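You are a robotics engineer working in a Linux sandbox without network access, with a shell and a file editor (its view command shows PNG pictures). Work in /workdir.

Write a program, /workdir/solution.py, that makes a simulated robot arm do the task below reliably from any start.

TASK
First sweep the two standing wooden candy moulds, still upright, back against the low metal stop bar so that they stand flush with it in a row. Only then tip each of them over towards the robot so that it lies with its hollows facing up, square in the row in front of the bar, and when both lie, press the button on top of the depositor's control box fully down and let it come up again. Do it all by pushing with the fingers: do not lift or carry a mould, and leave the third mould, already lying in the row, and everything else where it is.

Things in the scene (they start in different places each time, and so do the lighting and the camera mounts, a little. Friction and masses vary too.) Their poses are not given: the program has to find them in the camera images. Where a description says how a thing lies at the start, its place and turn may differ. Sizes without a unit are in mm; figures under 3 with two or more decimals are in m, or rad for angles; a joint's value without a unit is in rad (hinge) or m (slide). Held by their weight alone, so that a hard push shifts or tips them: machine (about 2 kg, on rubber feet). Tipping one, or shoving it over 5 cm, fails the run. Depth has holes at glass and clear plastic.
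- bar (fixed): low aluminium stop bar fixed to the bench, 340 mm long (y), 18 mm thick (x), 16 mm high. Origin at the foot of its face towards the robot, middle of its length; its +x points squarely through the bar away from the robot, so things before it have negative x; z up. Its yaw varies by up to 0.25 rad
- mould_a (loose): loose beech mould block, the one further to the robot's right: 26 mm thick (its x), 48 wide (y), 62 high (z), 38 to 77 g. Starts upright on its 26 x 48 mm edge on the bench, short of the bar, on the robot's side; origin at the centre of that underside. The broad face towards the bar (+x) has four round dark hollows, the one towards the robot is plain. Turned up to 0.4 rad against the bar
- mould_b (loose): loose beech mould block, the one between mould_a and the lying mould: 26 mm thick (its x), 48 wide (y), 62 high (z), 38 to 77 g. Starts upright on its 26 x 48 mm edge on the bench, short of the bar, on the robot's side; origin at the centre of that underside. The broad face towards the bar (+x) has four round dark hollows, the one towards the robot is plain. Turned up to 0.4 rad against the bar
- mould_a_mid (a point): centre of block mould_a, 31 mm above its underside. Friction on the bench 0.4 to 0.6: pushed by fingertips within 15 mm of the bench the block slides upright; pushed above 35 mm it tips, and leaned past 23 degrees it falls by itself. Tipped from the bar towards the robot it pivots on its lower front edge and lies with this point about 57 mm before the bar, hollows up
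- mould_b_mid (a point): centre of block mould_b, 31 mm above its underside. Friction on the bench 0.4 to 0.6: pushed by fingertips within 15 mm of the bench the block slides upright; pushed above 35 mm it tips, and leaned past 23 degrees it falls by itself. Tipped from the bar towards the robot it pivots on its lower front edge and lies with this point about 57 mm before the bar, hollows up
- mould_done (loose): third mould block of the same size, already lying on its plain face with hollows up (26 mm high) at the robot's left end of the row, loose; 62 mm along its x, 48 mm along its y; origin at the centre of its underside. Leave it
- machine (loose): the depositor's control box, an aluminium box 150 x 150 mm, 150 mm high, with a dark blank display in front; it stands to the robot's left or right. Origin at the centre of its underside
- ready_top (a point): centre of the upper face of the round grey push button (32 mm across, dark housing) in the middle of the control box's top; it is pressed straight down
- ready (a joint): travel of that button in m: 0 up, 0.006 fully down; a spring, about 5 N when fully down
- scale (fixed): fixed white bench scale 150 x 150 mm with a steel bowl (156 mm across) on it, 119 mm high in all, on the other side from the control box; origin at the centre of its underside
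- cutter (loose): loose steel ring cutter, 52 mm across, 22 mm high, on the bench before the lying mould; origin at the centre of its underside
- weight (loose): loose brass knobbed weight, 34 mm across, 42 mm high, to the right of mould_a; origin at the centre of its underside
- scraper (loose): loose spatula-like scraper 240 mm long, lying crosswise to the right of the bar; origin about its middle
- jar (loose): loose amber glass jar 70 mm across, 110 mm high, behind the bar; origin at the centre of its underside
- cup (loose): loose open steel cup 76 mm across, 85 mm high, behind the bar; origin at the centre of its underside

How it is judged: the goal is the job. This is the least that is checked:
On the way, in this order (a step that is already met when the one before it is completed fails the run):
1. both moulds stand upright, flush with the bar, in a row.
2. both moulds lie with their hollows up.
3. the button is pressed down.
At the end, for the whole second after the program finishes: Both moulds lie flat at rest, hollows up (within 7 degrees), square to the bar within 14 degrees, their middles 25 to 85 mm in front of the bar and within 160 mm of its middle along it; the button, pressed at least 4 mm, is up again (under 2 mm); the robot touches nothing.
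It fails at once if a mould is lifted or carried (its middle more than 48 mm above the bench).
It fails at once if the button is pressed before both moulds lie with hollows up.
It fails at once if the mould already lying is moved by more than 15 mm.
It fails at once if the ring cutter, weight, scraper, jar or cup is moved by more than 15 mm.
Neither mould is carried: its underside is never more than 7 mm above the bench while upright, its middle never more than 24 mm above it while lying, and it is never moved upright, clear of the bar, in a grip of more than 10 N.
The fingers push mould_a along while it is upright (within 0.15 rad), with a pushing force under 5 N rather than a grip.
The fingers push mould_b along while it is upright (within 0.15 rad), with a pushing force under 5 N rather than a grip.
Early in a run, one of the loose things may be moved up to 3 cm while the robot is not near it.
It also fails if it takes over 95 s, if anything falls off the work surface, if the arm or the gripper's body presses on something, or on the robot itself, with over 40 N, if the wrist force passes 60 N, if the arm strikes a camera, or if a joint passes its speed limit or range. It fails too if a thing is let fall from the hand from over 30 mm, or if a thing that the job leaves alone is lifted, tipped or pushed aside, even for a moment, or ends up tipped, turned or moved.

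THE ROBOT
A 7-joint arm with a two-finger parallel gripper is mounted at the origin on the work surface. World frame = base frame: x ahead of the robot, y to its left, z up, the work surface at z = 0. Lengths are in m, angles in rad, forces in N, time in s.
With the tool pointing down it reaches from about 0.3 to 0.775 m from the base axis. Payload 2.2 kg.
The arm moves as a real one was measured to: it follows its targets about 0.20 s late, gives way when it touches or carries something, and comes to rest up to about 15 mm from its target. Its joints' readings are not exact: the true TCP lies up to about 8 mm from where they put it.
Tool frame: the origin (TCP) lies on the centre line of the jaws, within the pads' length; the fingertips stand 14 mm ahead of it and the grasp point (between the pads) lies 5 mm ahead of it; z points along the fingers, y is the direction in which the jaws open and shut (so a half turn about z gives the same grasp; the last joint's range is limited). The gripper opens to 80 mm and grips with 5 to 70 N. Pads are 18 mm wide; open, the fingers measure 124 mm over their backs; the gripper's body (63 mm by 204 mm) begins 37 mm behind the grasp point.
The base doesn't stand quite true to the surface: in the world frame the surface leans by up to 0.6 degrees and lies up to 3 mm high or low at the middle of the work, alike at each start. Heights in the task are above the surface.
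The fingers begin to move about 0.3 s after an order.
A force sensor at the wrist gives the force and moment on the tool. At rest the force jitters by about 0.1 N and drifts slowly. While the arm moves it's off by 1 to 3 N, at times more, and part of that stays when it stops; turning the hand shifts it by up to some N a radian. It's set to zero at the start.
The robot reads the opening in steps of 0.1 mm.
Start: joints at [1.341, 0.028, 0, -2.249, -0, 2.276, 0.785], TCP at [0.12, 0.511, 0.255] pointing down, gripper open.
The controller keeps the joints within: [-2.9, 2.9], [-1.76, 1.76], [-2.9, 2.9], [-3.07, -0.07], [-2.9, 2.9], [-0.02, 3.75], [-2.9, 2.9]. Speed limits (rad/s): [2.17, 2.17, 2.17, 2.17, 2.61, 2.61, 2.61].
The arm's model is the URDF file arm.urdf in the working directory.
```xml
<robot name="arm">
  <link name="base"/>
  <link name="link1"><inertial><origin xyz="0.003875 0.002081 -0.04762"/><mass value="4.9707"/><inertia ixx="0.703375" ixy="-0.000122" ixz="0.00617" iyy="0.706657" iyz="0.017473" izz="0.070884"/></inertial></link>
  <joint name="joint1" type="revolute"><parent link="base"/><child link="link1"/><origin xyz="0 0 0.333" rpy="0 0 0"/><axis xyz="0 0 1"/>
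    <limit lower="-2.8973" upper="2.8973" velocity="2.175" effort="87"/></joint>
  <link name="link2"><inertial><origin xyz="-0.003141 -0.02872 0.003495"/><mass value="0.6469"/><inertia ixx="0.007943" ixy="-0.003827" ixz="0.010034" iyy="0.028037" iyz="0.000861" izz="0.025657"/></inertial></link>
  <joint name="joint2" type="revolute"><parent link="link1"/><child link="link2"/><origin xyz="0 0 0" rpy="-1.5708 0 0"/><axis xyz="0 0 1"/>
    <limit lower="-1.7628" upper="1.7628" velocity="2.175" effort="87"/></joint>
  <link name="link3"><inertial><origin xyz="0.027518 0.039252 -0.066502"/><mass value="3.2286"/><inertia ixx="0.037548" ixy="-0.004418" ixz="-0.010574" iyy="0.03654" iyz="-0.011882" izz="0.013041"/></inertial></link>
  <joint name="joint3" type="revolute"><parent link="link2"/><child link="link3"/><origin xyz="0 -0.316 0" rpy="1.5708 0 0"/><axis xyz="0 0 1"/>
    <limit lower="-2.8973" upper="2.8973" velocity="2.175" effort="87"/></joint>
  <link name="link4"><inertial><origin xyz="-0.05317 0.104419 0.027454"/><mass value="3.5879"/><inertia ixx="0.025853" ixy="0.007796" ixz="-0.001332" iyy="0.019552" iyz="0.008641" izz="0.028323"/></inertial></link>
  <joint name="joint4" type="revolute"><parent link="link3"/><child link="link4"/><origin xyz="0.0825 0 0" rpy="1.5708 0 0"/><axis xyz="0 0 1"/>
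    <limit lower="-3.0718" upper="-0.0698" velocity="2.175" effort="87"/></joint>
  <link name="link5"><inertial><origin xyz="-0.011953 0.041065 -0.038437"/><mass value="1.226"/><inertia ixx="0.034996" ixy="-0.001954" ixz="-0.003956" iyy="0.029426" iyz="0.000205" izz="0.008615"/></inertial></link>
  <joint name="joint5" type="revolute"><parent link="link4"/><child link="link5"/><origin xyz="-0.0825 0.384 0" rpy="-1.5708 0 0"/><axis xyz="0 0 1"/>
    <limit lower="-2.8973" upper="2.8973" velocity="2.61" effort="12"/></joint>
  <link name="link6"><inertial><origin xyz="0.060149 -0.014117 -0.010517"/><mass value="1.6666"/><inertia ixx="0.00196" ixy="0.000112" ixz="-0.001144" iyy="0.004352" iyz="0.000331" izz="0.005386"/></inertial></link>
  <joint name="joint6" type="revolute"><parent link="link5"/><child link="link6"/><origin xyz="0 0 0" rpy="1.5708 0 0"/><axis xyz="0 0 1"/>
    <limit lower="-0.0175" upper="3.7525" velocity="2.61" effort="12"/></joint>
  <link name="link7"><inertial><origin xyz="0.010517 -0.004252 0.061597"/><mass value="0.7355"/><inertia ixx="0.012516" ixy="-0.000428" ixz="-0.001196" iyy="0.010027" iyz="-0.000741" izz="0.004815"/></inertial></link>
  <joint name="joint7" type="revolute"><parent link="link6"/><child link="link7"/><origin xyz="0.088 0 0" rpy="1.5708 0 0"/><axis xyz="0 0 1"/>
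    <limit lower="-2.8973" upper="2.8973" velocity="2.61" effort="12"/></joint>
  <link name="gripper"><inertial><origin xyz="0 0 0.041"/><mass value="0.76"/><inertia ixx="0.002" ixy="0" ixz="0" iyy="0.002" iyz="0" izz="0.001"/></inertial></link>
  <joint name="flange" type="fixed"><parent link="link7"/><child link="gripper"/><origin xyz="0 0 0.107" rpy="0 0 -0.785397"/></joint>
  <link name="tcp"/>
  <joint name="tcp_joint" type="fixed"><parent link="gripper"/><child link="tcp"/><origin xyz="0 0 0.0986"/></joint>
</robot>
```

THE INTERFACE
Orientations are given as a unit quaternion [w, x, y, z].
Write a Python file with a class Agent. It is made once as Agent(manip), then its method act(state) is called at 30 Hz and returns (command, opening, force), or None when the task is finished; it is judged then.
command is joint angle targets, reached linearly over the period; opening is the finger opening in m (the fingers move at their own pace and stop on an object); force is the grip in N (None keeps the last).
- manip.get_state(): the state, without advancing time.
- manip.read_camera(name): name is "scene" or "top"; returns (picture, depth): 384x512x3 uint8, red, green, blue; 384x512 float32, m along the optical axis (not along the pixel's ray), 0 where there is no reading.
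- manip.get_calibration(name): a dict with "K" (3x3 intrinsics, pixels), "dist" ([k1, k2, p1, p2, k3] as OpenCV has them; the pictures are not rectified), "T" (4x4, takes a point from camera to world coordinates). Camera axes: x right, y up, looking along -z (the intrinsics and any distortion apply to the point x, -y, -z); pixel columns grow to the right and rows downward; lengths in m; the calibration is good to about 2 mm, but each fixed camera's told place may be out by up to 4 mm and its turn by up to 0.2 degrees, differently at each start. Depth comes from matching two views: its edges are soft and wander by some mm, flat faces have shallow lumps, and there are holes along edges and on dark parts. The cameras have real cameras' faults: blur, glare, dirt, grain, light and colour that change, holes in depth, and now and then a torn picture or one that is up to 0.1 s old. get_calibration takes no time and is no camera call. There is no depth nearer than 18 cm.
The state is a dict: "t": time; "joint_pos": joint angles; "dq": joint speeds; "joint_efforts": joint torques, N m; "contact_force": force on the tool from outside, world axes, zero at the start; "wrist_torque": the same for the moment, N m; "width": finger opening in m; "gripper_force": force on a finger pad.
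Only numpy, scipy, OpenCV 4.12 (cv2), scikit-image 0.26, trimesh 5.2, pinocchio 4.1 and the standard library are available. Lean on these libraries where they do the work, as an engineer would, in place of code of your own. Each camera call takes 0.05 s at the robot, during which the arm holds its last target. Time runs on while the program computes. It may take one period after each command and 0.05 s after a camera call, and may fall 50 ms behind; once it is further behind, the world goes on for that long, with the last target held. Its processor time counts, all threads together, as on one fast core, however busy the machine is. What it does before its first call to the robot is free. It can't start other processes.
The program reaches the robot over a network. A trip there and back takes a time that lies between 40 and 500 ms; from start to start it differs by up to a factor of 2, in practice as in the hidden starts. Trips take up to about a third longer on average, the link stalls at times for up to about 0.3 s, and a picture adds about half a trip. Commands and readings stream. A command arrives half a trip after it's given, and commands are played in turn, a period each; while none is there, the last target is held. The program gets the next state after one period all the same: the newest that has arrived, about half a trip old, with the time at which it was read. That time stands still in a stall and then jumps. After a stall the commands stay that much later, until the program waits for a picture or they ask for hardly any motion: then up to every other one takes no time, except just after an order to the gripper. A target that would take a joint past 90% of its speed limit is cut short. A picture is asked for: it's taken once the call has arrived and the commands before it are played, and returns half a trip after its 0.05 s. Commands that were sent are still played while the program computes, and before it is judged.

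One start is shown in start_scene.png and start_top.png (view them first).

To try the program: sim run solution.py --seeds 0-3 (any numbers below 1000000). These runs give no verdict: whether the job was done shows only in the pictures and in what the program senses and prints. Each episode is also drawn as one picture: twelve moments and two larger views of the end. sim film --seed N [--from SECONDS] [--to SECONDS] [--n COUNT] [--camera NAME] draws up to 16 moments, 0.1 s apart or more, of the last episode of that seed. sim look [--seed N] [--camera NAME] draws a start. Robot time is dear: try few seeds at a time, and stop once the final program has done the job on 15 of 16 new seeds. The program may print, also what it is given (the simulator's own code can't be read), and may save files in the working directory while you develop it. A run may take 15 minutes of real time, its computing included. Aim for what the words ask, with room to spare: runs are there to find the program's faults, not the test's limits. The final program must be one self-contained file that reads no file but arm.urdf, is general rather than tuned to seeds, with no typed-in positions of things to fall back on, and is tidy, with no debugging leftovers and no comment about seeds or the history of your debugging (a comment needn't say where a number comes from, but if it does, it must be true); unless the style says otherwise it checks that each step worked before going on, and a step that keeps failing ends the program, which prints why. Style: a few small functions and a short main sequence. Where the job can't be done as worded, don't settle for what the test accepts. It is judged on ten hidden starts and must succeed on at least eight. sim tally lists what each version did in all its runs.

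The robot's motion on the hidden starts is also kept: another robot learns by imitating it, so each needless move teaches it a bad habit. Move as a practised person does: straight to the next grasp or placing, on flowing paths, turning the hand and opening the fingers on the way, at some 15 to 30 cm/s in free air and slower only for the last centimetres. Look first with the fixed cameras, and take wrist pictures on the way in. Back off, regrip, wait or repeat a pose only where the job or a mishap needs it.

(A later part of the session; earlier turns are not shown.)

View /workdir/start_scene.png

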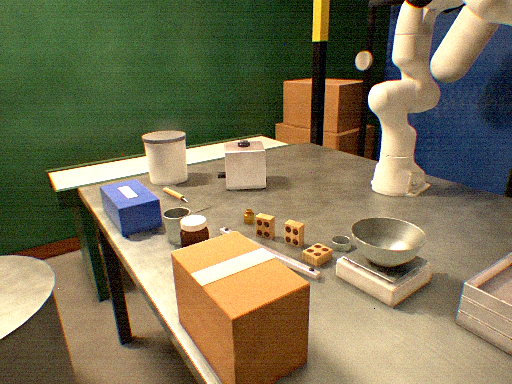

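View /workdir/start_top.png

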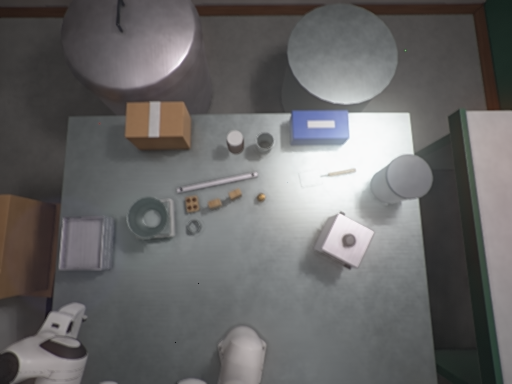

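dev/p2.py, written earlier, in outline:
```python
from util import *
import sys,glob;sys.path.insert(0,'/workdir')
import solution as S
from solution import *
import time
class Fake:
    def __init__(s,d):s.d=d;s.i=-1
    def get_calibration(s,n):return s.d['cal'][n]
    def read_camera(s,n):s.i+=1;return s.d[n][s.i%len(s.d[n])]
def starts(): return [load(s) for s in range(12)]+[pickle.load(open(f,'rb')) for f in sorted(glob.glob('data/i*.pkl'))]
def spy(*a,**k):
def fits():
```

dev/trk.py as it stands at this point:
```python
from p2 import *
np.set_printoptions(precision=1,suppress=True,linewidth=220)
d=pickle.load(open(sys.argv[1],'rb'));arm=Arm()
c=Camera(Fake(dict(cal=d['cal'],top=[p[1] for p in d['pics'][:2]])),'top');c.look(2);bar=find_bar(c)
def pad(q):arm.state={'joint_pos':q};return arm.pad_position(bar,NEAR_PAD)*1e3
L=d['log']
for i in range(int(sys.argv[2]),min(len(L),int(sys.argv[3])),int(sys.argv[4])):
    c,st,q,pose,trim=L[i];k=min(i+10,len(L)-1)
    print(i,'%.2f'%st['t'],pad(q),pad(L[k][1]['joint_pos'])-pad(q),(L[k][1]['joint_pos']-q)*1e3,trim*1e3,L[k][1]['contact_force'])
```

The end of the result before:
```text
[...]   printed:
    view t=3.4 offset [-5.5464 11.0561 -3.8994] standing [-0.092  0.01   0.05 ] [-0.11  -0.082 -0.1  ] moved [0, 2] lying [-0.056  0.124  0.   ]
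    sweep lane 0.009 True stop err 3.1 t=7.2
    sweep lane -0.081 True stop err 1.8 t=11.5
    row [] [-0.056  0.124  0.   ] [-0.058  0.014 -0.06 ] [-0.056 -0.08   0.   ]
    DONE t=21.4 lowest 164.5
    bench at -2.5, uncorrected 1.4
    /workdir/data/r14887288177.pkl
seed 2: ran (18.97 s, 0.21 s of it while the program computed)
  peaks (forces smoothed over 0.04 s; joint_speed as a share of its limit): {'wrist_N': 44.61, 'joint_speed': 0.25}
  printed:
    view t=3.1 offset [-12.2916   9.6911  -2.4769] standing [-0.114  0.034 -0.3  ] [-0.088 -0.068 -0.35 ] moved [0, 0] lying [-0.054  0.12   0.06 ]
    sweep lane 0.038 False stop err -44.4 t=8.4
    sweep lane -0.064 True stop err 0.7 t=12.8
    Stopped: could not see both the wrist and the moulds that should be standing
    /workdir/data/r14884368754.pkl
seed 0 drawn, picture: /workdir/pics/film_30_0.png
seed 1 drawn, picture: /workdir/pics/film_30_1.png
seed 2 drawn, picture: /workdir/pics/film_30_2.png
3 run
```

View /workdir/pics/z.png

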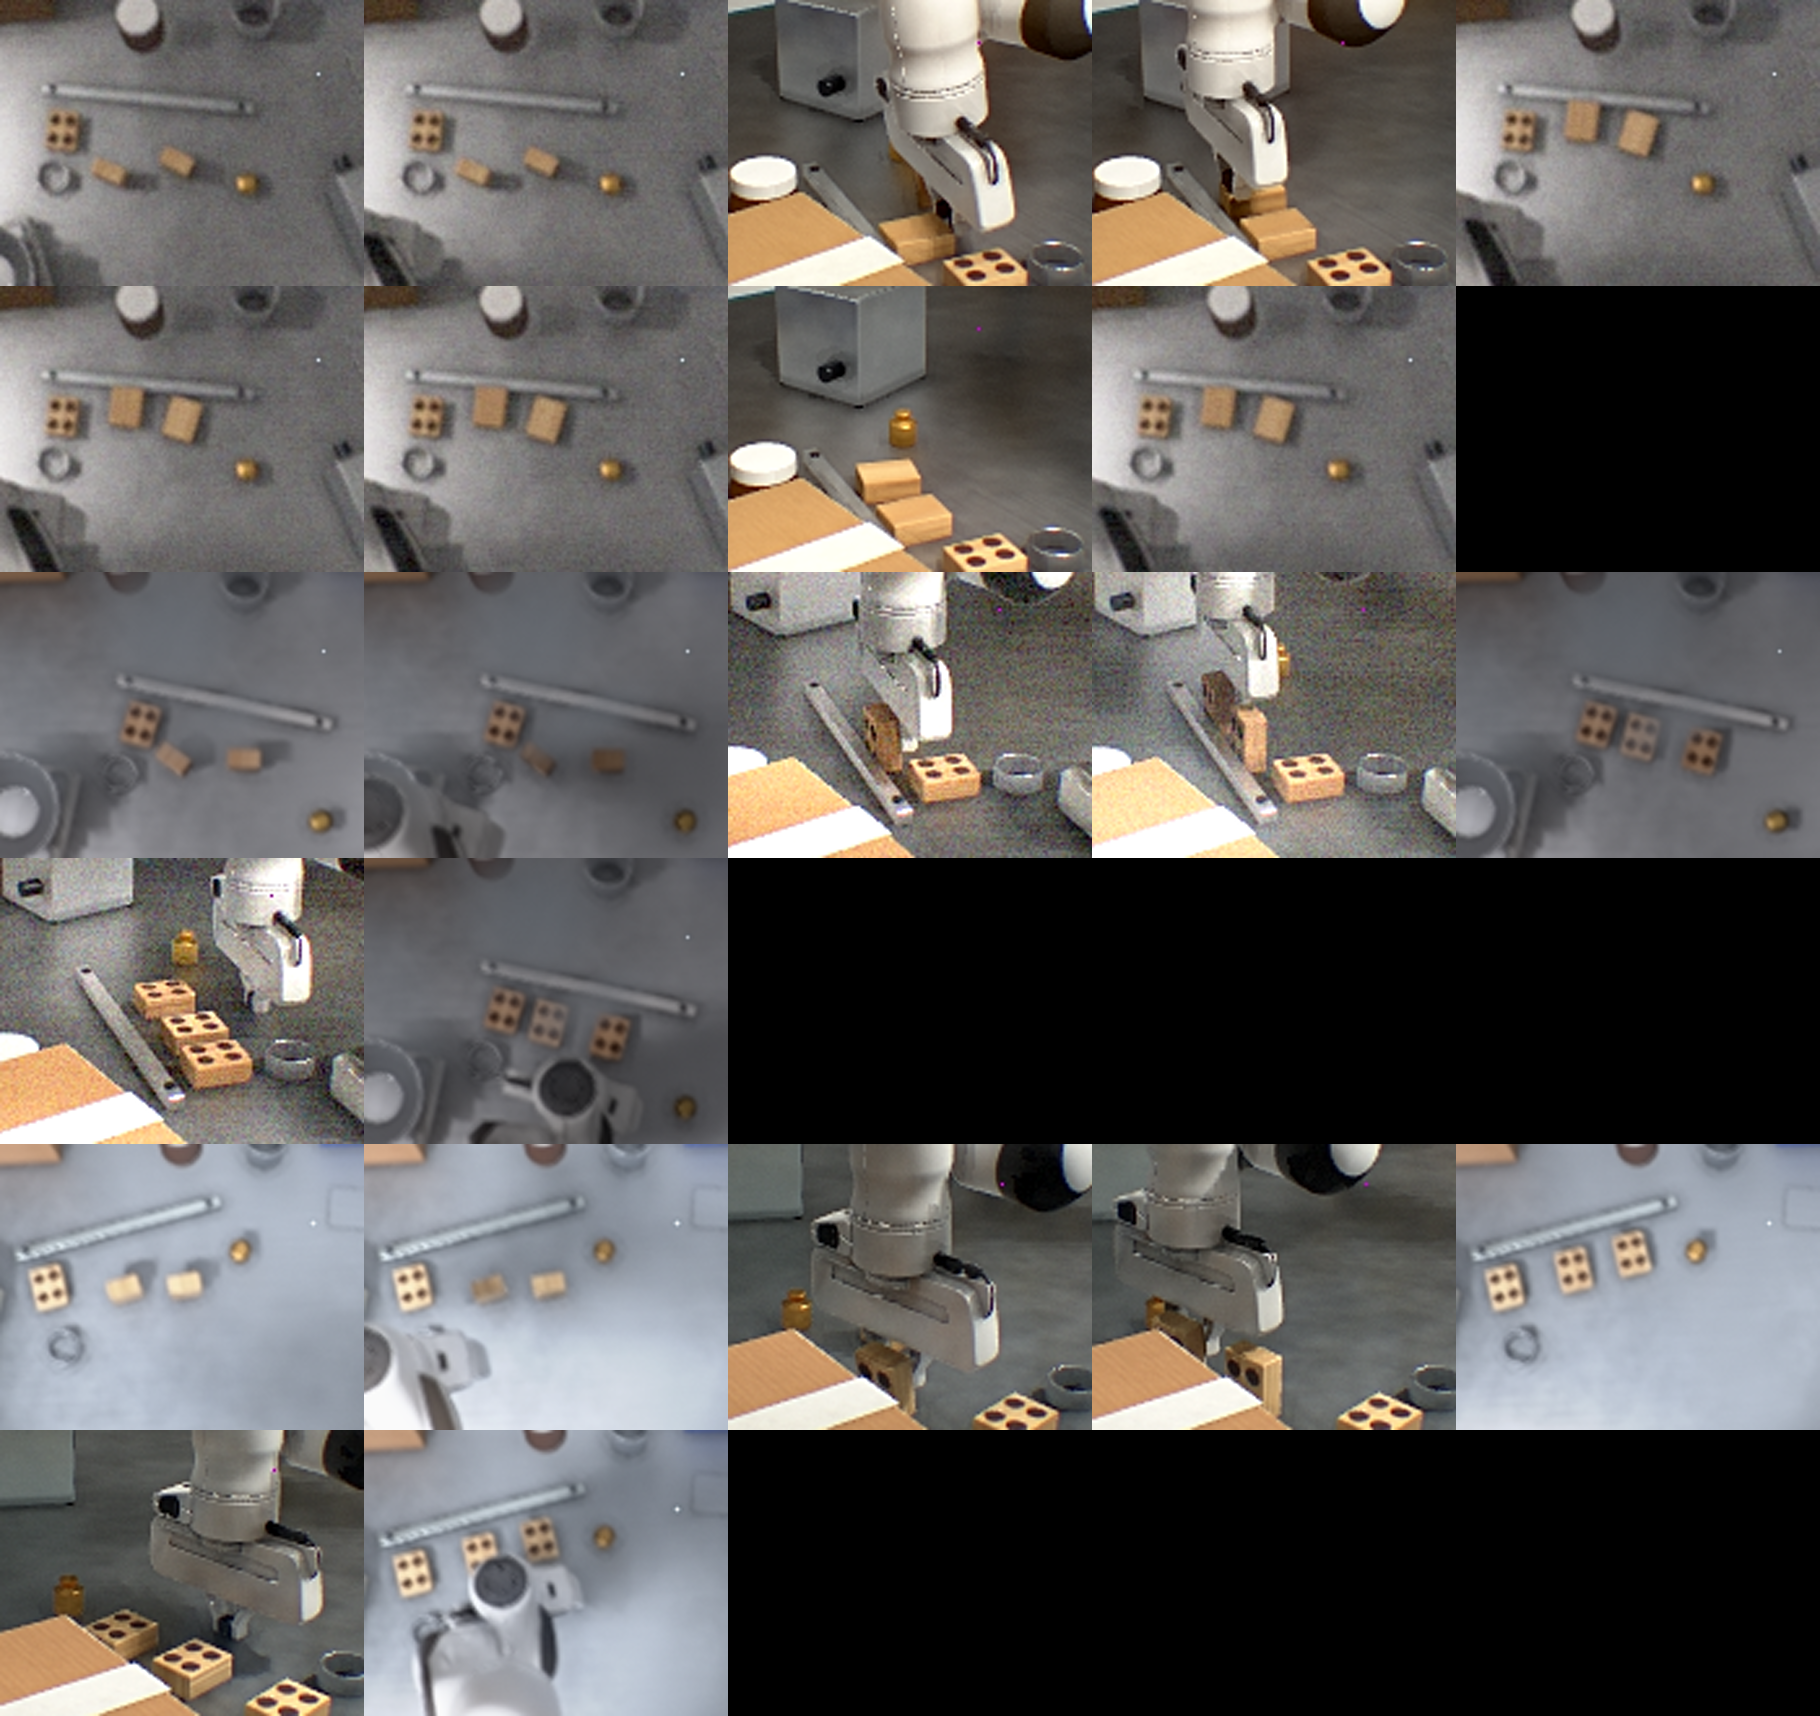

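```bash
cd /workdir; cat > dev/trk.py <<'E'
from p2 import *
np.set_printoptions(precision=1,suppress=True,linewidth=220)
d=pickle.load(open(sys.argv[1],'rb'));arm=Arm();bar=d['bar'];arm.offset=d['offset']
def pad(q):arm.state={'joint_pos':q};p=arm.locate(TIP);return np.r_[to_frame(bar,*p[:2]),p[2]]*1e3
L=d['log']
for i in range(int(sys.argv[2]),min(len(L),int(sys.argv[3])),int(sys.argv[4])):
    c,st,q,pose,trim=L[i]
    print(i,'%.2f'%st['t'],pad(q),pad(st['joint_pos']),np.r_[to_world((0,0,-bar[2]),*st['contact_force'][:2]),st['contact_force'][2]])
E
python dev/trk.py data/r14884368754.pkl 95 360 4; echo; python dev/trk.py data/r14887288177.pkl 130 215 3
cat > dev/sl.py <<'E'
from p2 import *
arm=Arm();T=[]
for f in sys.argv[1:]:
    d=pickle.load(open(f,'rb'));P=[p for p in d['pics'] if p[0]=='top'];c=Camera(Fake(dict(cal=d['cal'],top=[p[1] for p in P])),'top');c.look();c.look()
    arm.state=P[3][2];e=arm.locate(SLOT);yaw=d['bar'][2];print(f,find_slot(c,e,yaw),fits(),abs(P[2][2]['dq']).max(),e)
    xs=np.arange(-.07,.07,.001);im,h=c.plan(np.r_[e[:2],yaw],xs,xs,e[2]);h=cv2.applyColorMap(np.clip(np.nan_to_num(h-e[2]+.03)/.06*255,0,255).astype(np.uint8),cv2.COLORMAP_TURBO)
    o=np.vstack([im[::-1,::-1,::-1].astype(np.uint8),h[::-1,::-1]]).copy();o[::4,69]=o[69,::4]=(0,0,255);T.append(cv2.resize(o,None,fx=2,fy=2))
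while len(T)%6:T.append(T[0]*0)
cv2.imwrite('pics/z.png',np.vstack([np.hstack(T[k:k+6]) for k in range(0,len(T),6)]))
E
python dev/sl.py data/r*.pkl
```

View /workdir/pics/z.png

```text
95 4.15 [-156.    37.9   96.5] [-166.6   48.   133.7] [-1.7 -1.8  0.5]
99 4.28 [-156.    37.8   75.2] [-157.3   39.7  114.6] [-0.4 -0.8  0.3]
103 4.41 [-156.    37.8   53.9] [-155.3   37.5   95.2] [-2.4 -1.4 -0. ]
107 4.55 [-154.6   37.8   35.7] [-154.3   36.1   72.4] [-1.7 -0.8 -0.2]
111 4.68 [-149.2   37.8   26.5] [-153.2   35.9   58. ] [-1.9 -1.3  3.1]
115 4.81 [-140.6   37.8   24.7] [-151.2   36.4   47.6] [-1.4 -0.1  0.1]
119 4.95 [-131.3   37.8   24.6] [-147.7   35.7   31.3] [-2.5 -1.2 -1.1]
123 5.08 [-121.9   37.8   24.4] [-139.5   36.    23.9] [-1.5 -1.  -1.1]
127 5.22 [-112.6   37.8   24.2] [-129.5   36.6   22.2] [-2.  -1.3 -0.2]
131 5.35 [-103.3   37.8   24.1] [-120.6   37.2   21.7] [-2.2 -1.   0.2]
135 5.48 [-94.   37.8  23.9] [-111.6   37.7   21.7] [-2.5 -0.8  0.1]
139 5.62 [-84.6  37.8  23.7] [-102.2   37.9   21.7] [-2.  -1.1  0.3]
143 5.75 [-75.3  37.8  23.6] [-92.6  37.8  21.8] [-1.5 -1.3  0. ]
147 5.88 [-66.   37.8  23.4] [-83.1  37.8  21.8] [-1.2 -1.8 -0.1]
151 6.02 [-56.6  37.8  23.3] [-81.6  36.9  21.7] [-11.5  -2.3   3.9]
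155 6.15 [-48.   37.8  23.1] [-81.2  36.6  21.9] [-16.3  -2.7   5.7]
159 6.28 [-42.3  37.8  23. ] [-80.9  36.4  22.1] [-21.   -3.8   7.2]
163 6.42 [-39.7  37.8  23. ] [-80.6  36.2  22.3] [-23.9  -4.1   7.9]
167 6.55 [-38.1  37.8  23. ] [-80.5  36.   22.4] [-24.9  -3.8   8.1]
171 6.68 [-36.5  37.8  23. ] [-80.5  36.   22.4] [-26.3  -3.4   8.8]
175 6.82 [-34.9  37.8  23. ] [-80.4  35.9  22.4] [-27.5  -3.2   9.9]
179 6.94 [-33.3  37.8  23. ] [-80.3  35.8  22.4] [-29.   -2.8  10.5]
183 7.08 [-31.7  37.8  23. ] [-80.2  35.7  22.4] [-30.5  -2.4  11.2]
187 7.22 [-30.1  37.8  23. ] [-80.1  35.6  22.5] [-32.3  -1.8  12.1]
191 7.35 [-28.5  37.8  23. ] [-80.1  35.5  22.5] [-34.   -1.3  12.9]
195 7.48 [-26.9  37.8  23. ] [-80.   35.4  22.5] [-35.3  -0.7  13.6]
199 7.62 [-25.3  37.8  23. ] [-79.9  35.3  22.5] [-36.8  -0.2  14.4]
203 7.75 [-23.7  37.8  23. ] [-79.8  35.3  22.6] [-38.7   0.6  14.1]
207 7.88 [-22.1  37.8  23. ] [-79.7  35.2  22.6] [-40.3   0.9  14.3]
211 8.02 [-20.6  37.8  23. ] [-79.6  35.1  22.7] [-41.6   1.9  14.7]
215 8.15 [-19.4  37.8  23. ] [-79.5  35.   22.7] [-42.5   2.6  14.9]
219 8.28 [-19.   37.8  23. ] [-79.4  35.   22.8] [-43.4   2.7  15.1]
223 8.42 [-19.   37.8  23. ] [-79.4  34.9  22.8] [-43.4   2.7  15. ]
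227 8.77 [-20.1  37.8  23. ] [-79.4  34.9  22.8] [-43.5   2.7  14.9]
231 8.90 [-28.3  37.8  23.4] [-79.4  34.9  22.8] [-43.3   2.7  14.8]
235 9.03 [-45.8  37.8  24.1] [-79.7  34.9  22.7] [-38.7   3.7  13.1]
239 9.17 [-66.8  37.8  25.2] [-80.3  35.1  22.5] [-26.4   3.6   7.3]
243 9.30 [-84.2  37.8  32.7] [-81.   35.1  22.2] [-15.    5.2   2.8]
247 9.43 [-93.   35.9  54.2] [-81.6  33.1  22.6] [-7.1  2.8  0.7]
251 9.57 [-99.1  22.4  75.2] [-80.9  25.7  31.3] [-1.5 -1.2 -2.2]
255 9.62 [-109.8   -6.4   81.7] [-79.4  23.1  38.6] [-1.7 -1.6 -1.5]
259 9.83 [-121.7  -38.5   80.4] [-82.1   4.3  73.1] [-0.8 -1.   0.6]
263 9.97 [-129.1  -58.3   71.1] [-92.  -15.6  79.4] [-1.3 -1.3  1.6]
267 10.10 [-130.9  -63.4   53. ] [-104.6  -38.7   78.5] [-1.2 -1.7 -0. ]
271 10.22 [-129.4  -63.5   35.1] [-114.9  -58.    73.4] [-2.2 -2.6  1.1]
275 10.37 [-123.9  -63.5   26.2] [-120.1  -67.6   59.9] [-25.1  -9.   62.7]
279 10.50 [-115.2  -63.5   24.7] [-118.8  -68.1   60.8] [-10.6  -3.7  23.7]
283 10.63 [-105.9  -63.5   24.4] [-116.9  -68.7   61.4] [-11.6  -5.1  24.9]
287 10.77 [-96.6 -63.5  24.2] [-110.9  -70.7   62.8] [-10.1  -6.7  26.9]
291 10.90 [-87.2 -63.5  24. ] [-100.1  -74.3   64.1] [-6.3 -9.6 26.9]
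295 11.03 [-77.9 -63.5  23.8] [-85.5 -79.1  63.1] [-0.8 -9.2 20.8]
299 11.17 [-68.6 -63.5  23.6] [-74.1 -78.3  54. ] [-0.6 -1.8  2.5]
303 11.30 [-59.2 -63.5  23.4] [-78.5 -68.5  28.4] [-2.7 -0.6 -0.7]
307 11.43 [-50.2 -63.5  23.2] [-72.3 -63.9  25.6] [-1.2 -0.4  1.1]
311 11.57 [-43.5 -63.5  23. ] [-65.8 -61.2  24.6] [-4.2 -1.8  5.1]
315 11.70 [-40.3 -63.5  23. ] [-58.3 -58.9  24.6] [-4.6 -1.1  6.4]
319 11.83 [-38.6 -63.5  23. ] [-51.1 -57.1  24.6] [-5.1 -1.8  9.2]
323 11.97 [-37.  -63.5  23. ] [-46.7 -56.1  24.6] [-2.7 -0.7  3.4]
327 12.10 [-35.4 -63.5  23. ] [-44.7 -56.1  24.7] [-1.5 -0.9  1.1]
331 12.23 [-33.8 -63.5  23. ] [-42.3 -56.5  24.8] [-1.6 -0.9  2. ]
335 12.36 [-32.2 -63.5  23. ] [-40.  -57.1  24.4] [-9.2 -0.6 19.6]
339 12.50 [-30.6 -63.5  23. ] [-37.6 -57.8  24.4] [-7.1  0.2 20.1]
343 12.63 [-29.  -63.5  23. ] [-35.4 -58.3  24.6] [-1.7 -0.9  2.3]
347 12.77 [-27.4 -63.5  23. ] [-34.3 -58.6  24.7] [-5.4  0.1  8.9]
351 13.19 [-27.4 -63.5  23.1] [-28.9 -60.3  24.5] [-4.8 -0.6 11. ]
355 13.32 [-32.7 -63.5  24.6] [-28.1 -60.5  24.7] [-5.3  0.4  8.8]
359 13.46 [-42.4 -63.5  36. ] [-28.9 -60.6  24.5] [-2.5  1.2  7.1]

130 5.50 [-83.7   9.4  24. ] [-102.     7.7   21.9] [-4.6  0.1  0.4]
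133 5.60 [-76.7   9.4  23.8] [-95.1   9.   21.7] [-4.4  1.   0.1]
136 5.70 [-69.7   9.4  23.6] [-88.2   9.9  21.7] [-4.6  0.5 -0.2]
139 5.79 [-62.7   9.4  23.5] [-81.8  10.3  21.7] [-4.2  0.7 -0.2]
142 5.90 [-55.7   9.4  23.3] [-74.2  10.5  21.8] [-4.6  1.   0. ]
145 5.99 [-49.1   9.4  23.2] [-67.8  10.5  21.8] [-5.2  0.3  0.2]
148 6.09 [-44.1   9.4  23.1] [-60.8  10.4  21.9] [-4.   0.9  0.3]
151 6.20 [-41.1   9.4  23. ] [-53.3  10.2  22.1] [-4.4  1.2  0.4]
154 6.29 [-39.6   9.4  23. ] [-47.6  10.1  22.3] [-3.8  0.5  0. ]
157 6.39 [-38.3   9.4  23. ] [-42.8   9.9  22.5] [-4.2  0.9  0.2]
160 6.49 [-37.1   9.4  23. ] [-40.    9.8  22.9] [-4.1  0.4 -0. ]
163 6.58 [-35.9   9.4  23. ] [-38.6   9.8  23.2] [-4.4  0.7  0.5]
166 6.69 [-34.7   9.4  23. ] [-37.1   9.7  23.4] [-4.5  0.5  0.9]
169 6.80 [-33.5   9.4  23. ] [-35.8   9.7  23.5] [-4.5  0.8  0. ]
172 6.90 [-32.3   9.4  23. ] [-34.7   9.6  23.5] [-4.4  0.7  0.3]
175 7.00 [-31.1   9.4  23. ] [-33.5   9.6  23.5] [-4.3  0.6  0.5]
178 7.08 [-29.9   9.4  23. ] [-32.6   9.5  23.4] [-4.3  0.6  0.7]
181 7.20 [-29.2   9.4  23. ] [-31.9   9.5  23.3] [-6.2  0.   1.5]
184 7.56 [-30.2   9.4  23.2] [-31.6   9.4  23.6] [-7.4 -0.3  1.9]
187 7.66 [-34.3   9.4  25.7] [-31.6   9.4  23.6] [-7.6 -0.2  2.1]
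190 7.76 [-40.3   9.3  35.2] [-31.6   9.4  23.6] [-7.2 -0.3  1.9]
193 7.86 [-45.9   8.2  52.5] [-32.2   9.4  23.7] [-3.6  0.6 -0.6]
196 7.96 [-53.5   2.6  70. ] [-35.1   9.5  27. ] [-3.   0.9 -1. ]
199 8.06 [-67.3  -9.5  79.6] [-39.8   9.6  38.3] [-4.3  2.5 -1.2]
202 8.16 [-86.6 -26.5  81.9] [-44.1   7.2  56.1] [-2.5  1.1  0. ]
205 8.26 [-107.5  -44.9   81.9] [-52.9  -1.2  71.3] [-2.7  1.5  1.3]
208 8.36 [-126.7  -61.9   80.6] [-69.2 -15.3  78.7] [-3.9  1.3  0.4]
211 8.46 [-140.4  -74.    75.1] [-88.4 -32.3  80.9] [-3.3  0.7 -0.4]
214 8.56 [-146.7  -79.6   63.8] [-108.7  -49.4   81.5] [-4.3  1.1 -0.2]
data/r14884368754.pkl [-0.012  0.01  -0.002] [0.268] 0.011421666143152633 [0.411 0.192 0.353]
data/r14886850774.pkl [ 0.005  0.005 -0.002] [0.228] 0.01526160147650924 [0.382 0.099 0.352]
data/r14887288177.pkl [-0.006  0.011 -0.004] [0.486] 0.01603898142880386 [0.435 0.117 0.353]
```

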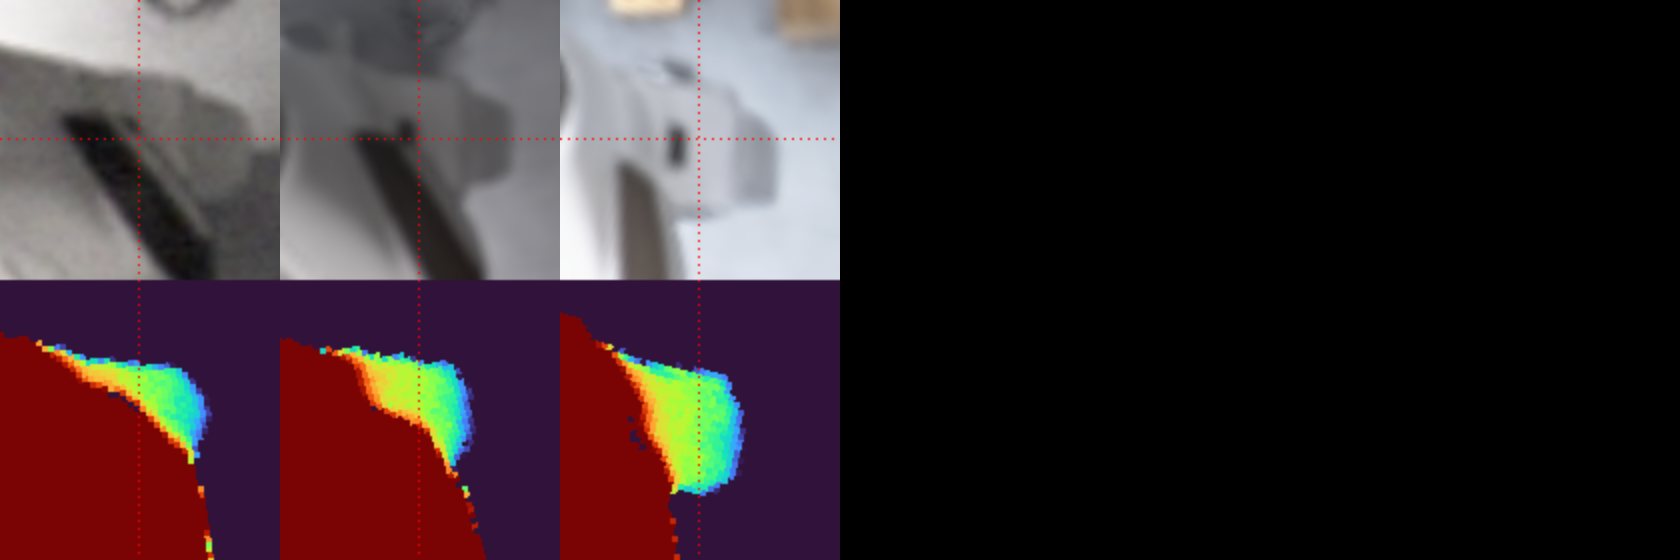

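```bash
cd /workdir; cat > dev/dyn3.py <<'E'
from p2 import *
from scipy.signal import savgol_filter
arm=Arm();M=pin.buildModelFromUrdf("arm.urdf");D=M.createData()
rows=[[] for j in range(7)];XX=[];YY=[]
for f in sys.argv[1:]:
  L=pickle.load(open(f,'rb'))['log']
  C=np.array([l[0] for l in L]);g=lambda k:np.array([l[1][k] for l in L]);Q,V,F,t,E=map(g,('joint_pos','dq','contact_force','t','joint_efforts'))
  _,u=np.unique(t,return_index=True);tt=np.arange(t[0],t[-1],1/60)
  Vi=np.array([np.interp(tt,t[u],V[u,j]) for j in range(7)]).T;Ai=savgol_filter(Vi,9,2,deriv=1,delta=1/60,axis=0);A=np.array([np.interp(t,tt,Ai[:,j]) for j in range(7)]).T
  R=np.array([pin.rnea(M,D,q,v,a).copy() for q,v,a in zip(Q,V,A)]);G=np.array([pin.computeGeneralizedGravity(M,D,q).copy() for q in Q])
  con=np.linalg.norm(F-np.median(F,0),axis=1)>3
  bad=np.convolve((np.r_[0,np.diff(t)]>.1)|con,np.ones(9),'same')>0
  for j in range(7):
    ok=~bad&(abs(V[:,j])>.015);sg=np.sign(V[:,j]);rows[j].append(np.c_[A[:,j],V[:,j],sg,np.ones(len(t)),sg*abs(G[:,j]),G[:,j],(E-R)[:,j]][ok])
  Js=np.array([pin.computeFrameJacobian(M,D,q,arm.tcp,pin.LOCAL_WORLD_ALIGNED).copy() for q in Q])
  for a in range(5,len(t)-40,40):
    b=a+40
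    if np.diff(t[a-5:b]).max()>.1:continue
    off=np.median(t[a:b]-np.arange(a,b)/30);res=[];s=np.arange(a+5,b)
    c0=np.r_[np.diag(Arm.STIFFNESS),350,12,np.diag(Arm.DAMPING),28,2]
    for dl in np.arange(.12,.40,.005):
      Cd=np.array([np.interp(t[s],np.arange(len(t))/30+off+dl,C[:,j]) for j in range(7)]).T
      X=[]
      for k,i in enumerate(s):
        e=Cd[k]-Q[i];v=V[i];J=Js[i];A_=J[:3].T@J[:3];B=J[3:].T@J[3:]
        X.append(np.c_[np.diag(e),A_@e,B@e,-np.diag(v),-A_@v,-B@v])
      X=np.vstack(X);y=(E-G)[s].ravel();res.append((np.std(X@c0-y),dl,X,y))
    r=min(res,key=lambda r:r[0]);print('%.2f/%.2f'%r[:2],end=' ')
    if r[0]<.2:XX.append(r[2]);YY.append(r[3])
  print()
X=np.vstack(XX);y=np.concatenate(YY);c=np.linalg.lstsq(X,y,rcond=None)[0];print(c[:9],c[9:],(X@c-y).reshape(-1,7).std(0),(X@c0-y).reshape(-1,7).std(0))
for j in range(7):
    r=np.vstack(rows[j])
    for cols in([0,1,2,3],[0,1,2,3,4,5]):
        c=np.linalg.lstsq(r[:,cols],r[:,-1],rcond=1e-4)[0];print(j,c,'%.3f'%np.std(r[:,cols]@c-r[:,-1]),end='   ')
    print()
E
python dev/dyn3.py data/r1488[67]*.pkl data/old/r146*.pkl; python dev/trk.py data/r14887288177.pkl 515 600 2
```

```text
0.21/0.21 0.15/0.21 0.22/0.21 0.16/0.24 0.23/0.21 0.23/0.21 0.19/0.21 0.28/0.21 0.27/0.21 0.18/0.21 
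0.24/0.25 0.17/0.25 0.20/0.25 0.17/0.25 0.18/0.25 0.21/0.25 0.75/0.28 0.31/0.25 0.27/0.25 0.20/0.25 0.16/0.25 
0.21/0.21 0.12/0.21 0.09/0.17 0.15/0.21 0.12/0.21 0.11/0.21 0.11/0.27 0.18/0.26 0.20/0.26 
0.13/0.25 0.13/0.25 0.09/0.21 0.10/0.21 0.11/0.25 0.15/0.24 0.12/0.25 0.11/0.30 0.22/0.25 0.14/0.24 0.24/0.25 0.18/0.26 0.22/0.25 
[ 44.306  40.296  47.781  21.332  36.905  36.873  12.43  346.431  10.651] [ 6.237  8.285  5.87   5.375  3.779  4.761  1.506 29.375  1.51 ] [0.12  0.086 0.121 0.17  0.06  0.191 0.052] [0.12  0.116 0.158 0.153 0.068 0.22  0.044]
0 [0.259 0.309 0.744 0.337] 0.085   0 [0.259 0.309 0.744 0.337 0.    0.   ] 0.085   
1 [ 0.225  0.348  1.075 -0.948] 0.223   1 [ 0.184  0.357  0.418 -0.208  0.018  0.02 ] 0.165   
2 [0.131 0.219 0.572 0.242] 0.128   2 [0.14  0.072 0.621 0.237 0.001 0.045] 0.113   
3 [0.141 0.148 0.805 0.844] 0.157   3 [0.142 0.06  0.75  0.456 0.006 0.023] 0.142   
4 [0.104 0.04  0.862 0.009] 0.039   4 [ 0.105  0.007  0.882 -0.035 -0.034  0.109] 0.036   
5 [0.036 0.132 0.539 0.044] 0.072   5 [ 0.043  0.076  0.555 -0.543  0.002  0.238] 0.053   
6 [ 0.041  0.009  0.398 -0.005] 0.029   6 [ 0.042  0.014  0.396 -0.    -0.064 -0.832] 0.027   
515 19.49 [-306.3 -535.9  161.4] [-306.6 -535.1  169.7] [-4.9  1.8  2.1]
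517 19.56 [-306.3 -535.9  159.8] [-306.6 -535.1  169.3] [-5.   1.9  2.4]
519 19.62 [-306.3 -535.9  158.1] [-306.6 -535.1  169. ] [-5.2  2.   2.7]
521 19.68 [-306.3 -535.9  156.4] [-306.7 -535.1  168.5] [-5.5  2.   3. ]
523 19.75 [-306.3 -535.9  154.8] [-306.6 -535.1  167.8] [-5.4  1.9  3.4]
525 19.82 [-306.3 -535.9  153.1] [-306.6 -535.1  166.9] [-5.2  2.1  3.9]
527 19.88 [-306.3 -535.9  151.4] [-306.6 -535.1  166.1] [-5.2  2.4  4.2]
529 19.96 [-306.3 -535.9  149.8] [-306.6 -535.1  165.1] [-6.   3.4  7.7]
531 20.02 [-306.3 -535.9  148.1] [-306.6 -535.1  165. ] [-6.5  4.1  8. ]
533 20.08 [-306.3 -535.9  146.4] [-306.6 -535.1  165. ] [-6.5  3.9  8.2]
535 20.16 [-306.3 -535.9  144.8] [-306.6 -535.1  164.9] [-6.6  4.4  8.7]
537 20.22 [-306.3 -535.9  143.1] [-306.6 -535.1  164.9] [-6.8  4.7  9.6]
539 20.29 [-306.3 -535.9  141.4] [-306.6 -535.1  164.8] [-7.1  5.  10.8]
541 20.36 [-306.3 -535.9  139.8] [-306.6 -535.2  164.8] [-7.5  5.5 12. ]
543 20.43 [-306.3 -535.9  139.9] [-306.6 -535.2  164.7] [-7.4  5.9 13.2]
545 20.48 [-306.3 -535.9  140.9] [-306.6 -535.2  164.6] [-7.9  6.2 14.3]
547 20.55 [-306.3 -535.9  143.7] [-306.6 -535.2  164.6] [-8.3  6.7 15.8]
549 20.62 [-306.3 -535.9  149. ] [-306.5 -535.2  164.6] [-8.6  7.1 16.4]
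551 20.68 [-306.3 -535.9  156.9] [-306.6 -535.2  164.6] [-7.5  5.6 15.2]
553 20.74 [-306.3 -535.9  166.6] [-306.6 -535.2  164.7] [-7.4  5.5 13. ]
555 20.82 [-306.3 -535.9  177.1] [-306.5 -535.3  165. ] [-6.8  4.5  7.5]
557 20.88 [-306.3 -535.9  187.6] [-306.5 -535.3  165.3] [-6.1  3.1  4.4]
559 20.96 [-306.3 -535.9  197.3] [-306.4 -535.5  166.9] [-5.6  3.   2.8]
561 21.02 [-306.3 -535.9  205.3] [-306.2 -535.7  170.4] [-4.6  2.1  1.2]
563 21.09 [-306.3 -535.9  210.8] [-305.8 -536.4  175.4] [-4.5  0.7 -0.6]
565 21.15 [-306.3 -535.9  213.7] [-305.4 -537.   180.6] [-4.2  1.2 -1.2]
567 21.22 [-306.3 -535.9  214.8] [-305.  -537.6  187.4] [-4.9  1.1 -0.5]
569 21.28 [-306.3 -535.9  215. ] [-304.6 -538.2  194.3] [-3.9  1.1 -0.4]
571 21.36 [-306.3 -535.9  215. ] [-304.3 -538.7  200.9] [-4.3  0.9  0.3]
573 21.42 [-306.2 -535.6  215. ] [-304.2 -538.9  204.4] [-4.2  1.2  0.8]
575 21.49 [-305.7 -533.9  214.9] [-304.1 -539.1  207.2] [-4.5  1.  -0.1]
577 21.54 [-304.4 -529.2  214.8] [-304.  -539.2  208.3] [-4.4  1.3  0. ]
579 21.62 [-301.8 -520.3  214.5] [-304.  -539.2  209.5] [-4.5  1.1  0. ]
581 21.68 [-298.1 -507.1  214.2] [-303.9 -539.3  210.4] [-4.2  1.   0.2]
583 21.75 [-293.5 -490.8  213.7] [-303.7 -538.3  211. ] [-4.8 -0.4  0.2]
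585 21.82 [-288.5 -473.1  213.2] [-302.4 -533.1  211.1] [-4.9 -0.5  1. ]
587 21.88 [-283.4 -455.2  212.7] [-299.8 -525.1  211. ] [-5.6 -1.   0.1]
589 21.95 [-278.3 -437.3  212.1] [-295.7 -512.   210.8] [-4.2  0.2 -0.3]
591 22.02 [-273.2 -419.4  211.6] [-290.9 -495.7  210.6] [-4.9  0.7 -0.4]
593 22.08 [-268.2 -401.5  211.1] [-286.1 -477.9  210.4] [-3.6  0.9 -0.2]
595 22.14 [-263.1 -383.6  210.6] [-282.2 -462.3  210.2] [-3.4  1.6 -0.7]
597 22.22 [-258.  -365.6  210.1] [-277.4 -442.5  210. ] [-3.4  1.   0.4]
599 22.28 [-252.9 -347.7  209.5] [-273.1 -425.   209.8] [-3.8  0.7  0.7]
```

```bash
cd /workdir; sed -i 's/q,arm.tcp,pin.LOCAL/q,M.getFrameId("gripper"),pin.LOCAL/; s/if r\[0\]<.2:/if r[0]<.3:/' dev/dyn3.py; python dev/dyn3.py data/r1488[67]*.pkl data/old/r146*.pkl | head -5;  sed -i 's/c0=np.r_.*/c0=np.array([40,30,50,25,35,25,10,400,15,4,6,5,5,3,2,1,37,2])/;s/if r\[0\]<.3:/if r[0]<.12:/' dev/dyn3.py; python dev/dyn3.py data/r1488[67]*.pkl data/old/r146*.pkl | head -5
```

```text
0.17/0.22 0.10/0.20 0.23/0.21 0.10/0.23 0.11/0.21 0.14/0.21 0.17/0.22 0.26/0.21 0.20/0.21 0.19/0.21 
0.18/0.26 0.07/0.23 0.20/0.25 0.08/0.23 0.12/0.25 0.15/0.25 0.66/0.29 0.26/0.25 0.21/0.25 0.14/0.25 0.14/0.26 
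0.24/0.21 0.11/0.20 0.11/0.16 0.19/0.21 0.11/0.19 0.14/0.21 0.08/0.26 0.12/0.26 0.28/0.26 
0.25/0.26 0.08/0.23 0.08/0.15 0.08/0.14 0.11/0.25 0.18/0.25 0.09/0.22 0.13/0.29 0.12/0.25 0.08/0.26 0.12/0.25 0.20/0.26 0.17/0.25 
[ 37.49   28.279  52.497  23.69   34.423  24.737   9.431 403.921  15.489] [ 5.191  6.827  6.591  5.852  3.583  2.509  1.17  34.635  1.981] [0.116 0.115 0.094 0.134 0.033 0.055 0.03 ] [0.163 0.202 0.168 0.224 0.054 0.105 0.044]
0.15/0.22 0.05/0.22 0.27/0.21 0.10/0.25 0.19/0.21 0.20/0.21 0.21/0.21 0.13/0.21 0.33/0.21 0.29/0.22 
0.15/0.26 0.07/0.26 0.21/0.25 0.08/0.26 0.22/0.25 0.20/0.26 0.73/0.28 0.13/0.25 0.29/0.25 0.27/0.25 0.12/0.26 
0.29/0.22 0.06/0.22 0.05/0.20 0.27/0.22 0.07/0.21 0.07/0.21 0.13/0.27 0.19/0.26 0.23/0.27 
0.17/0.26 0.06/0.25 0.04/0.23 0.04/0.23 0.12/0.26 0.09/0.26 0.07/0.25 0.06/0.30 0.15/0.25 0.14/0.26 0.19/0.25 0.21/0.26 0.11/0.25 
[ 39.25   32.154  48.77   26.114  31.822  25.867   6.67  403.234  17.613] [ 4.494  7.403  5.979  5.745  2.26   2.563  0.212 33.56   3.096] [0.059 0.046 0.054 0.07  0.036 0.036 0.036] [0.078 0.083 0.064 0.075 0.031 0.045 0.028]
```

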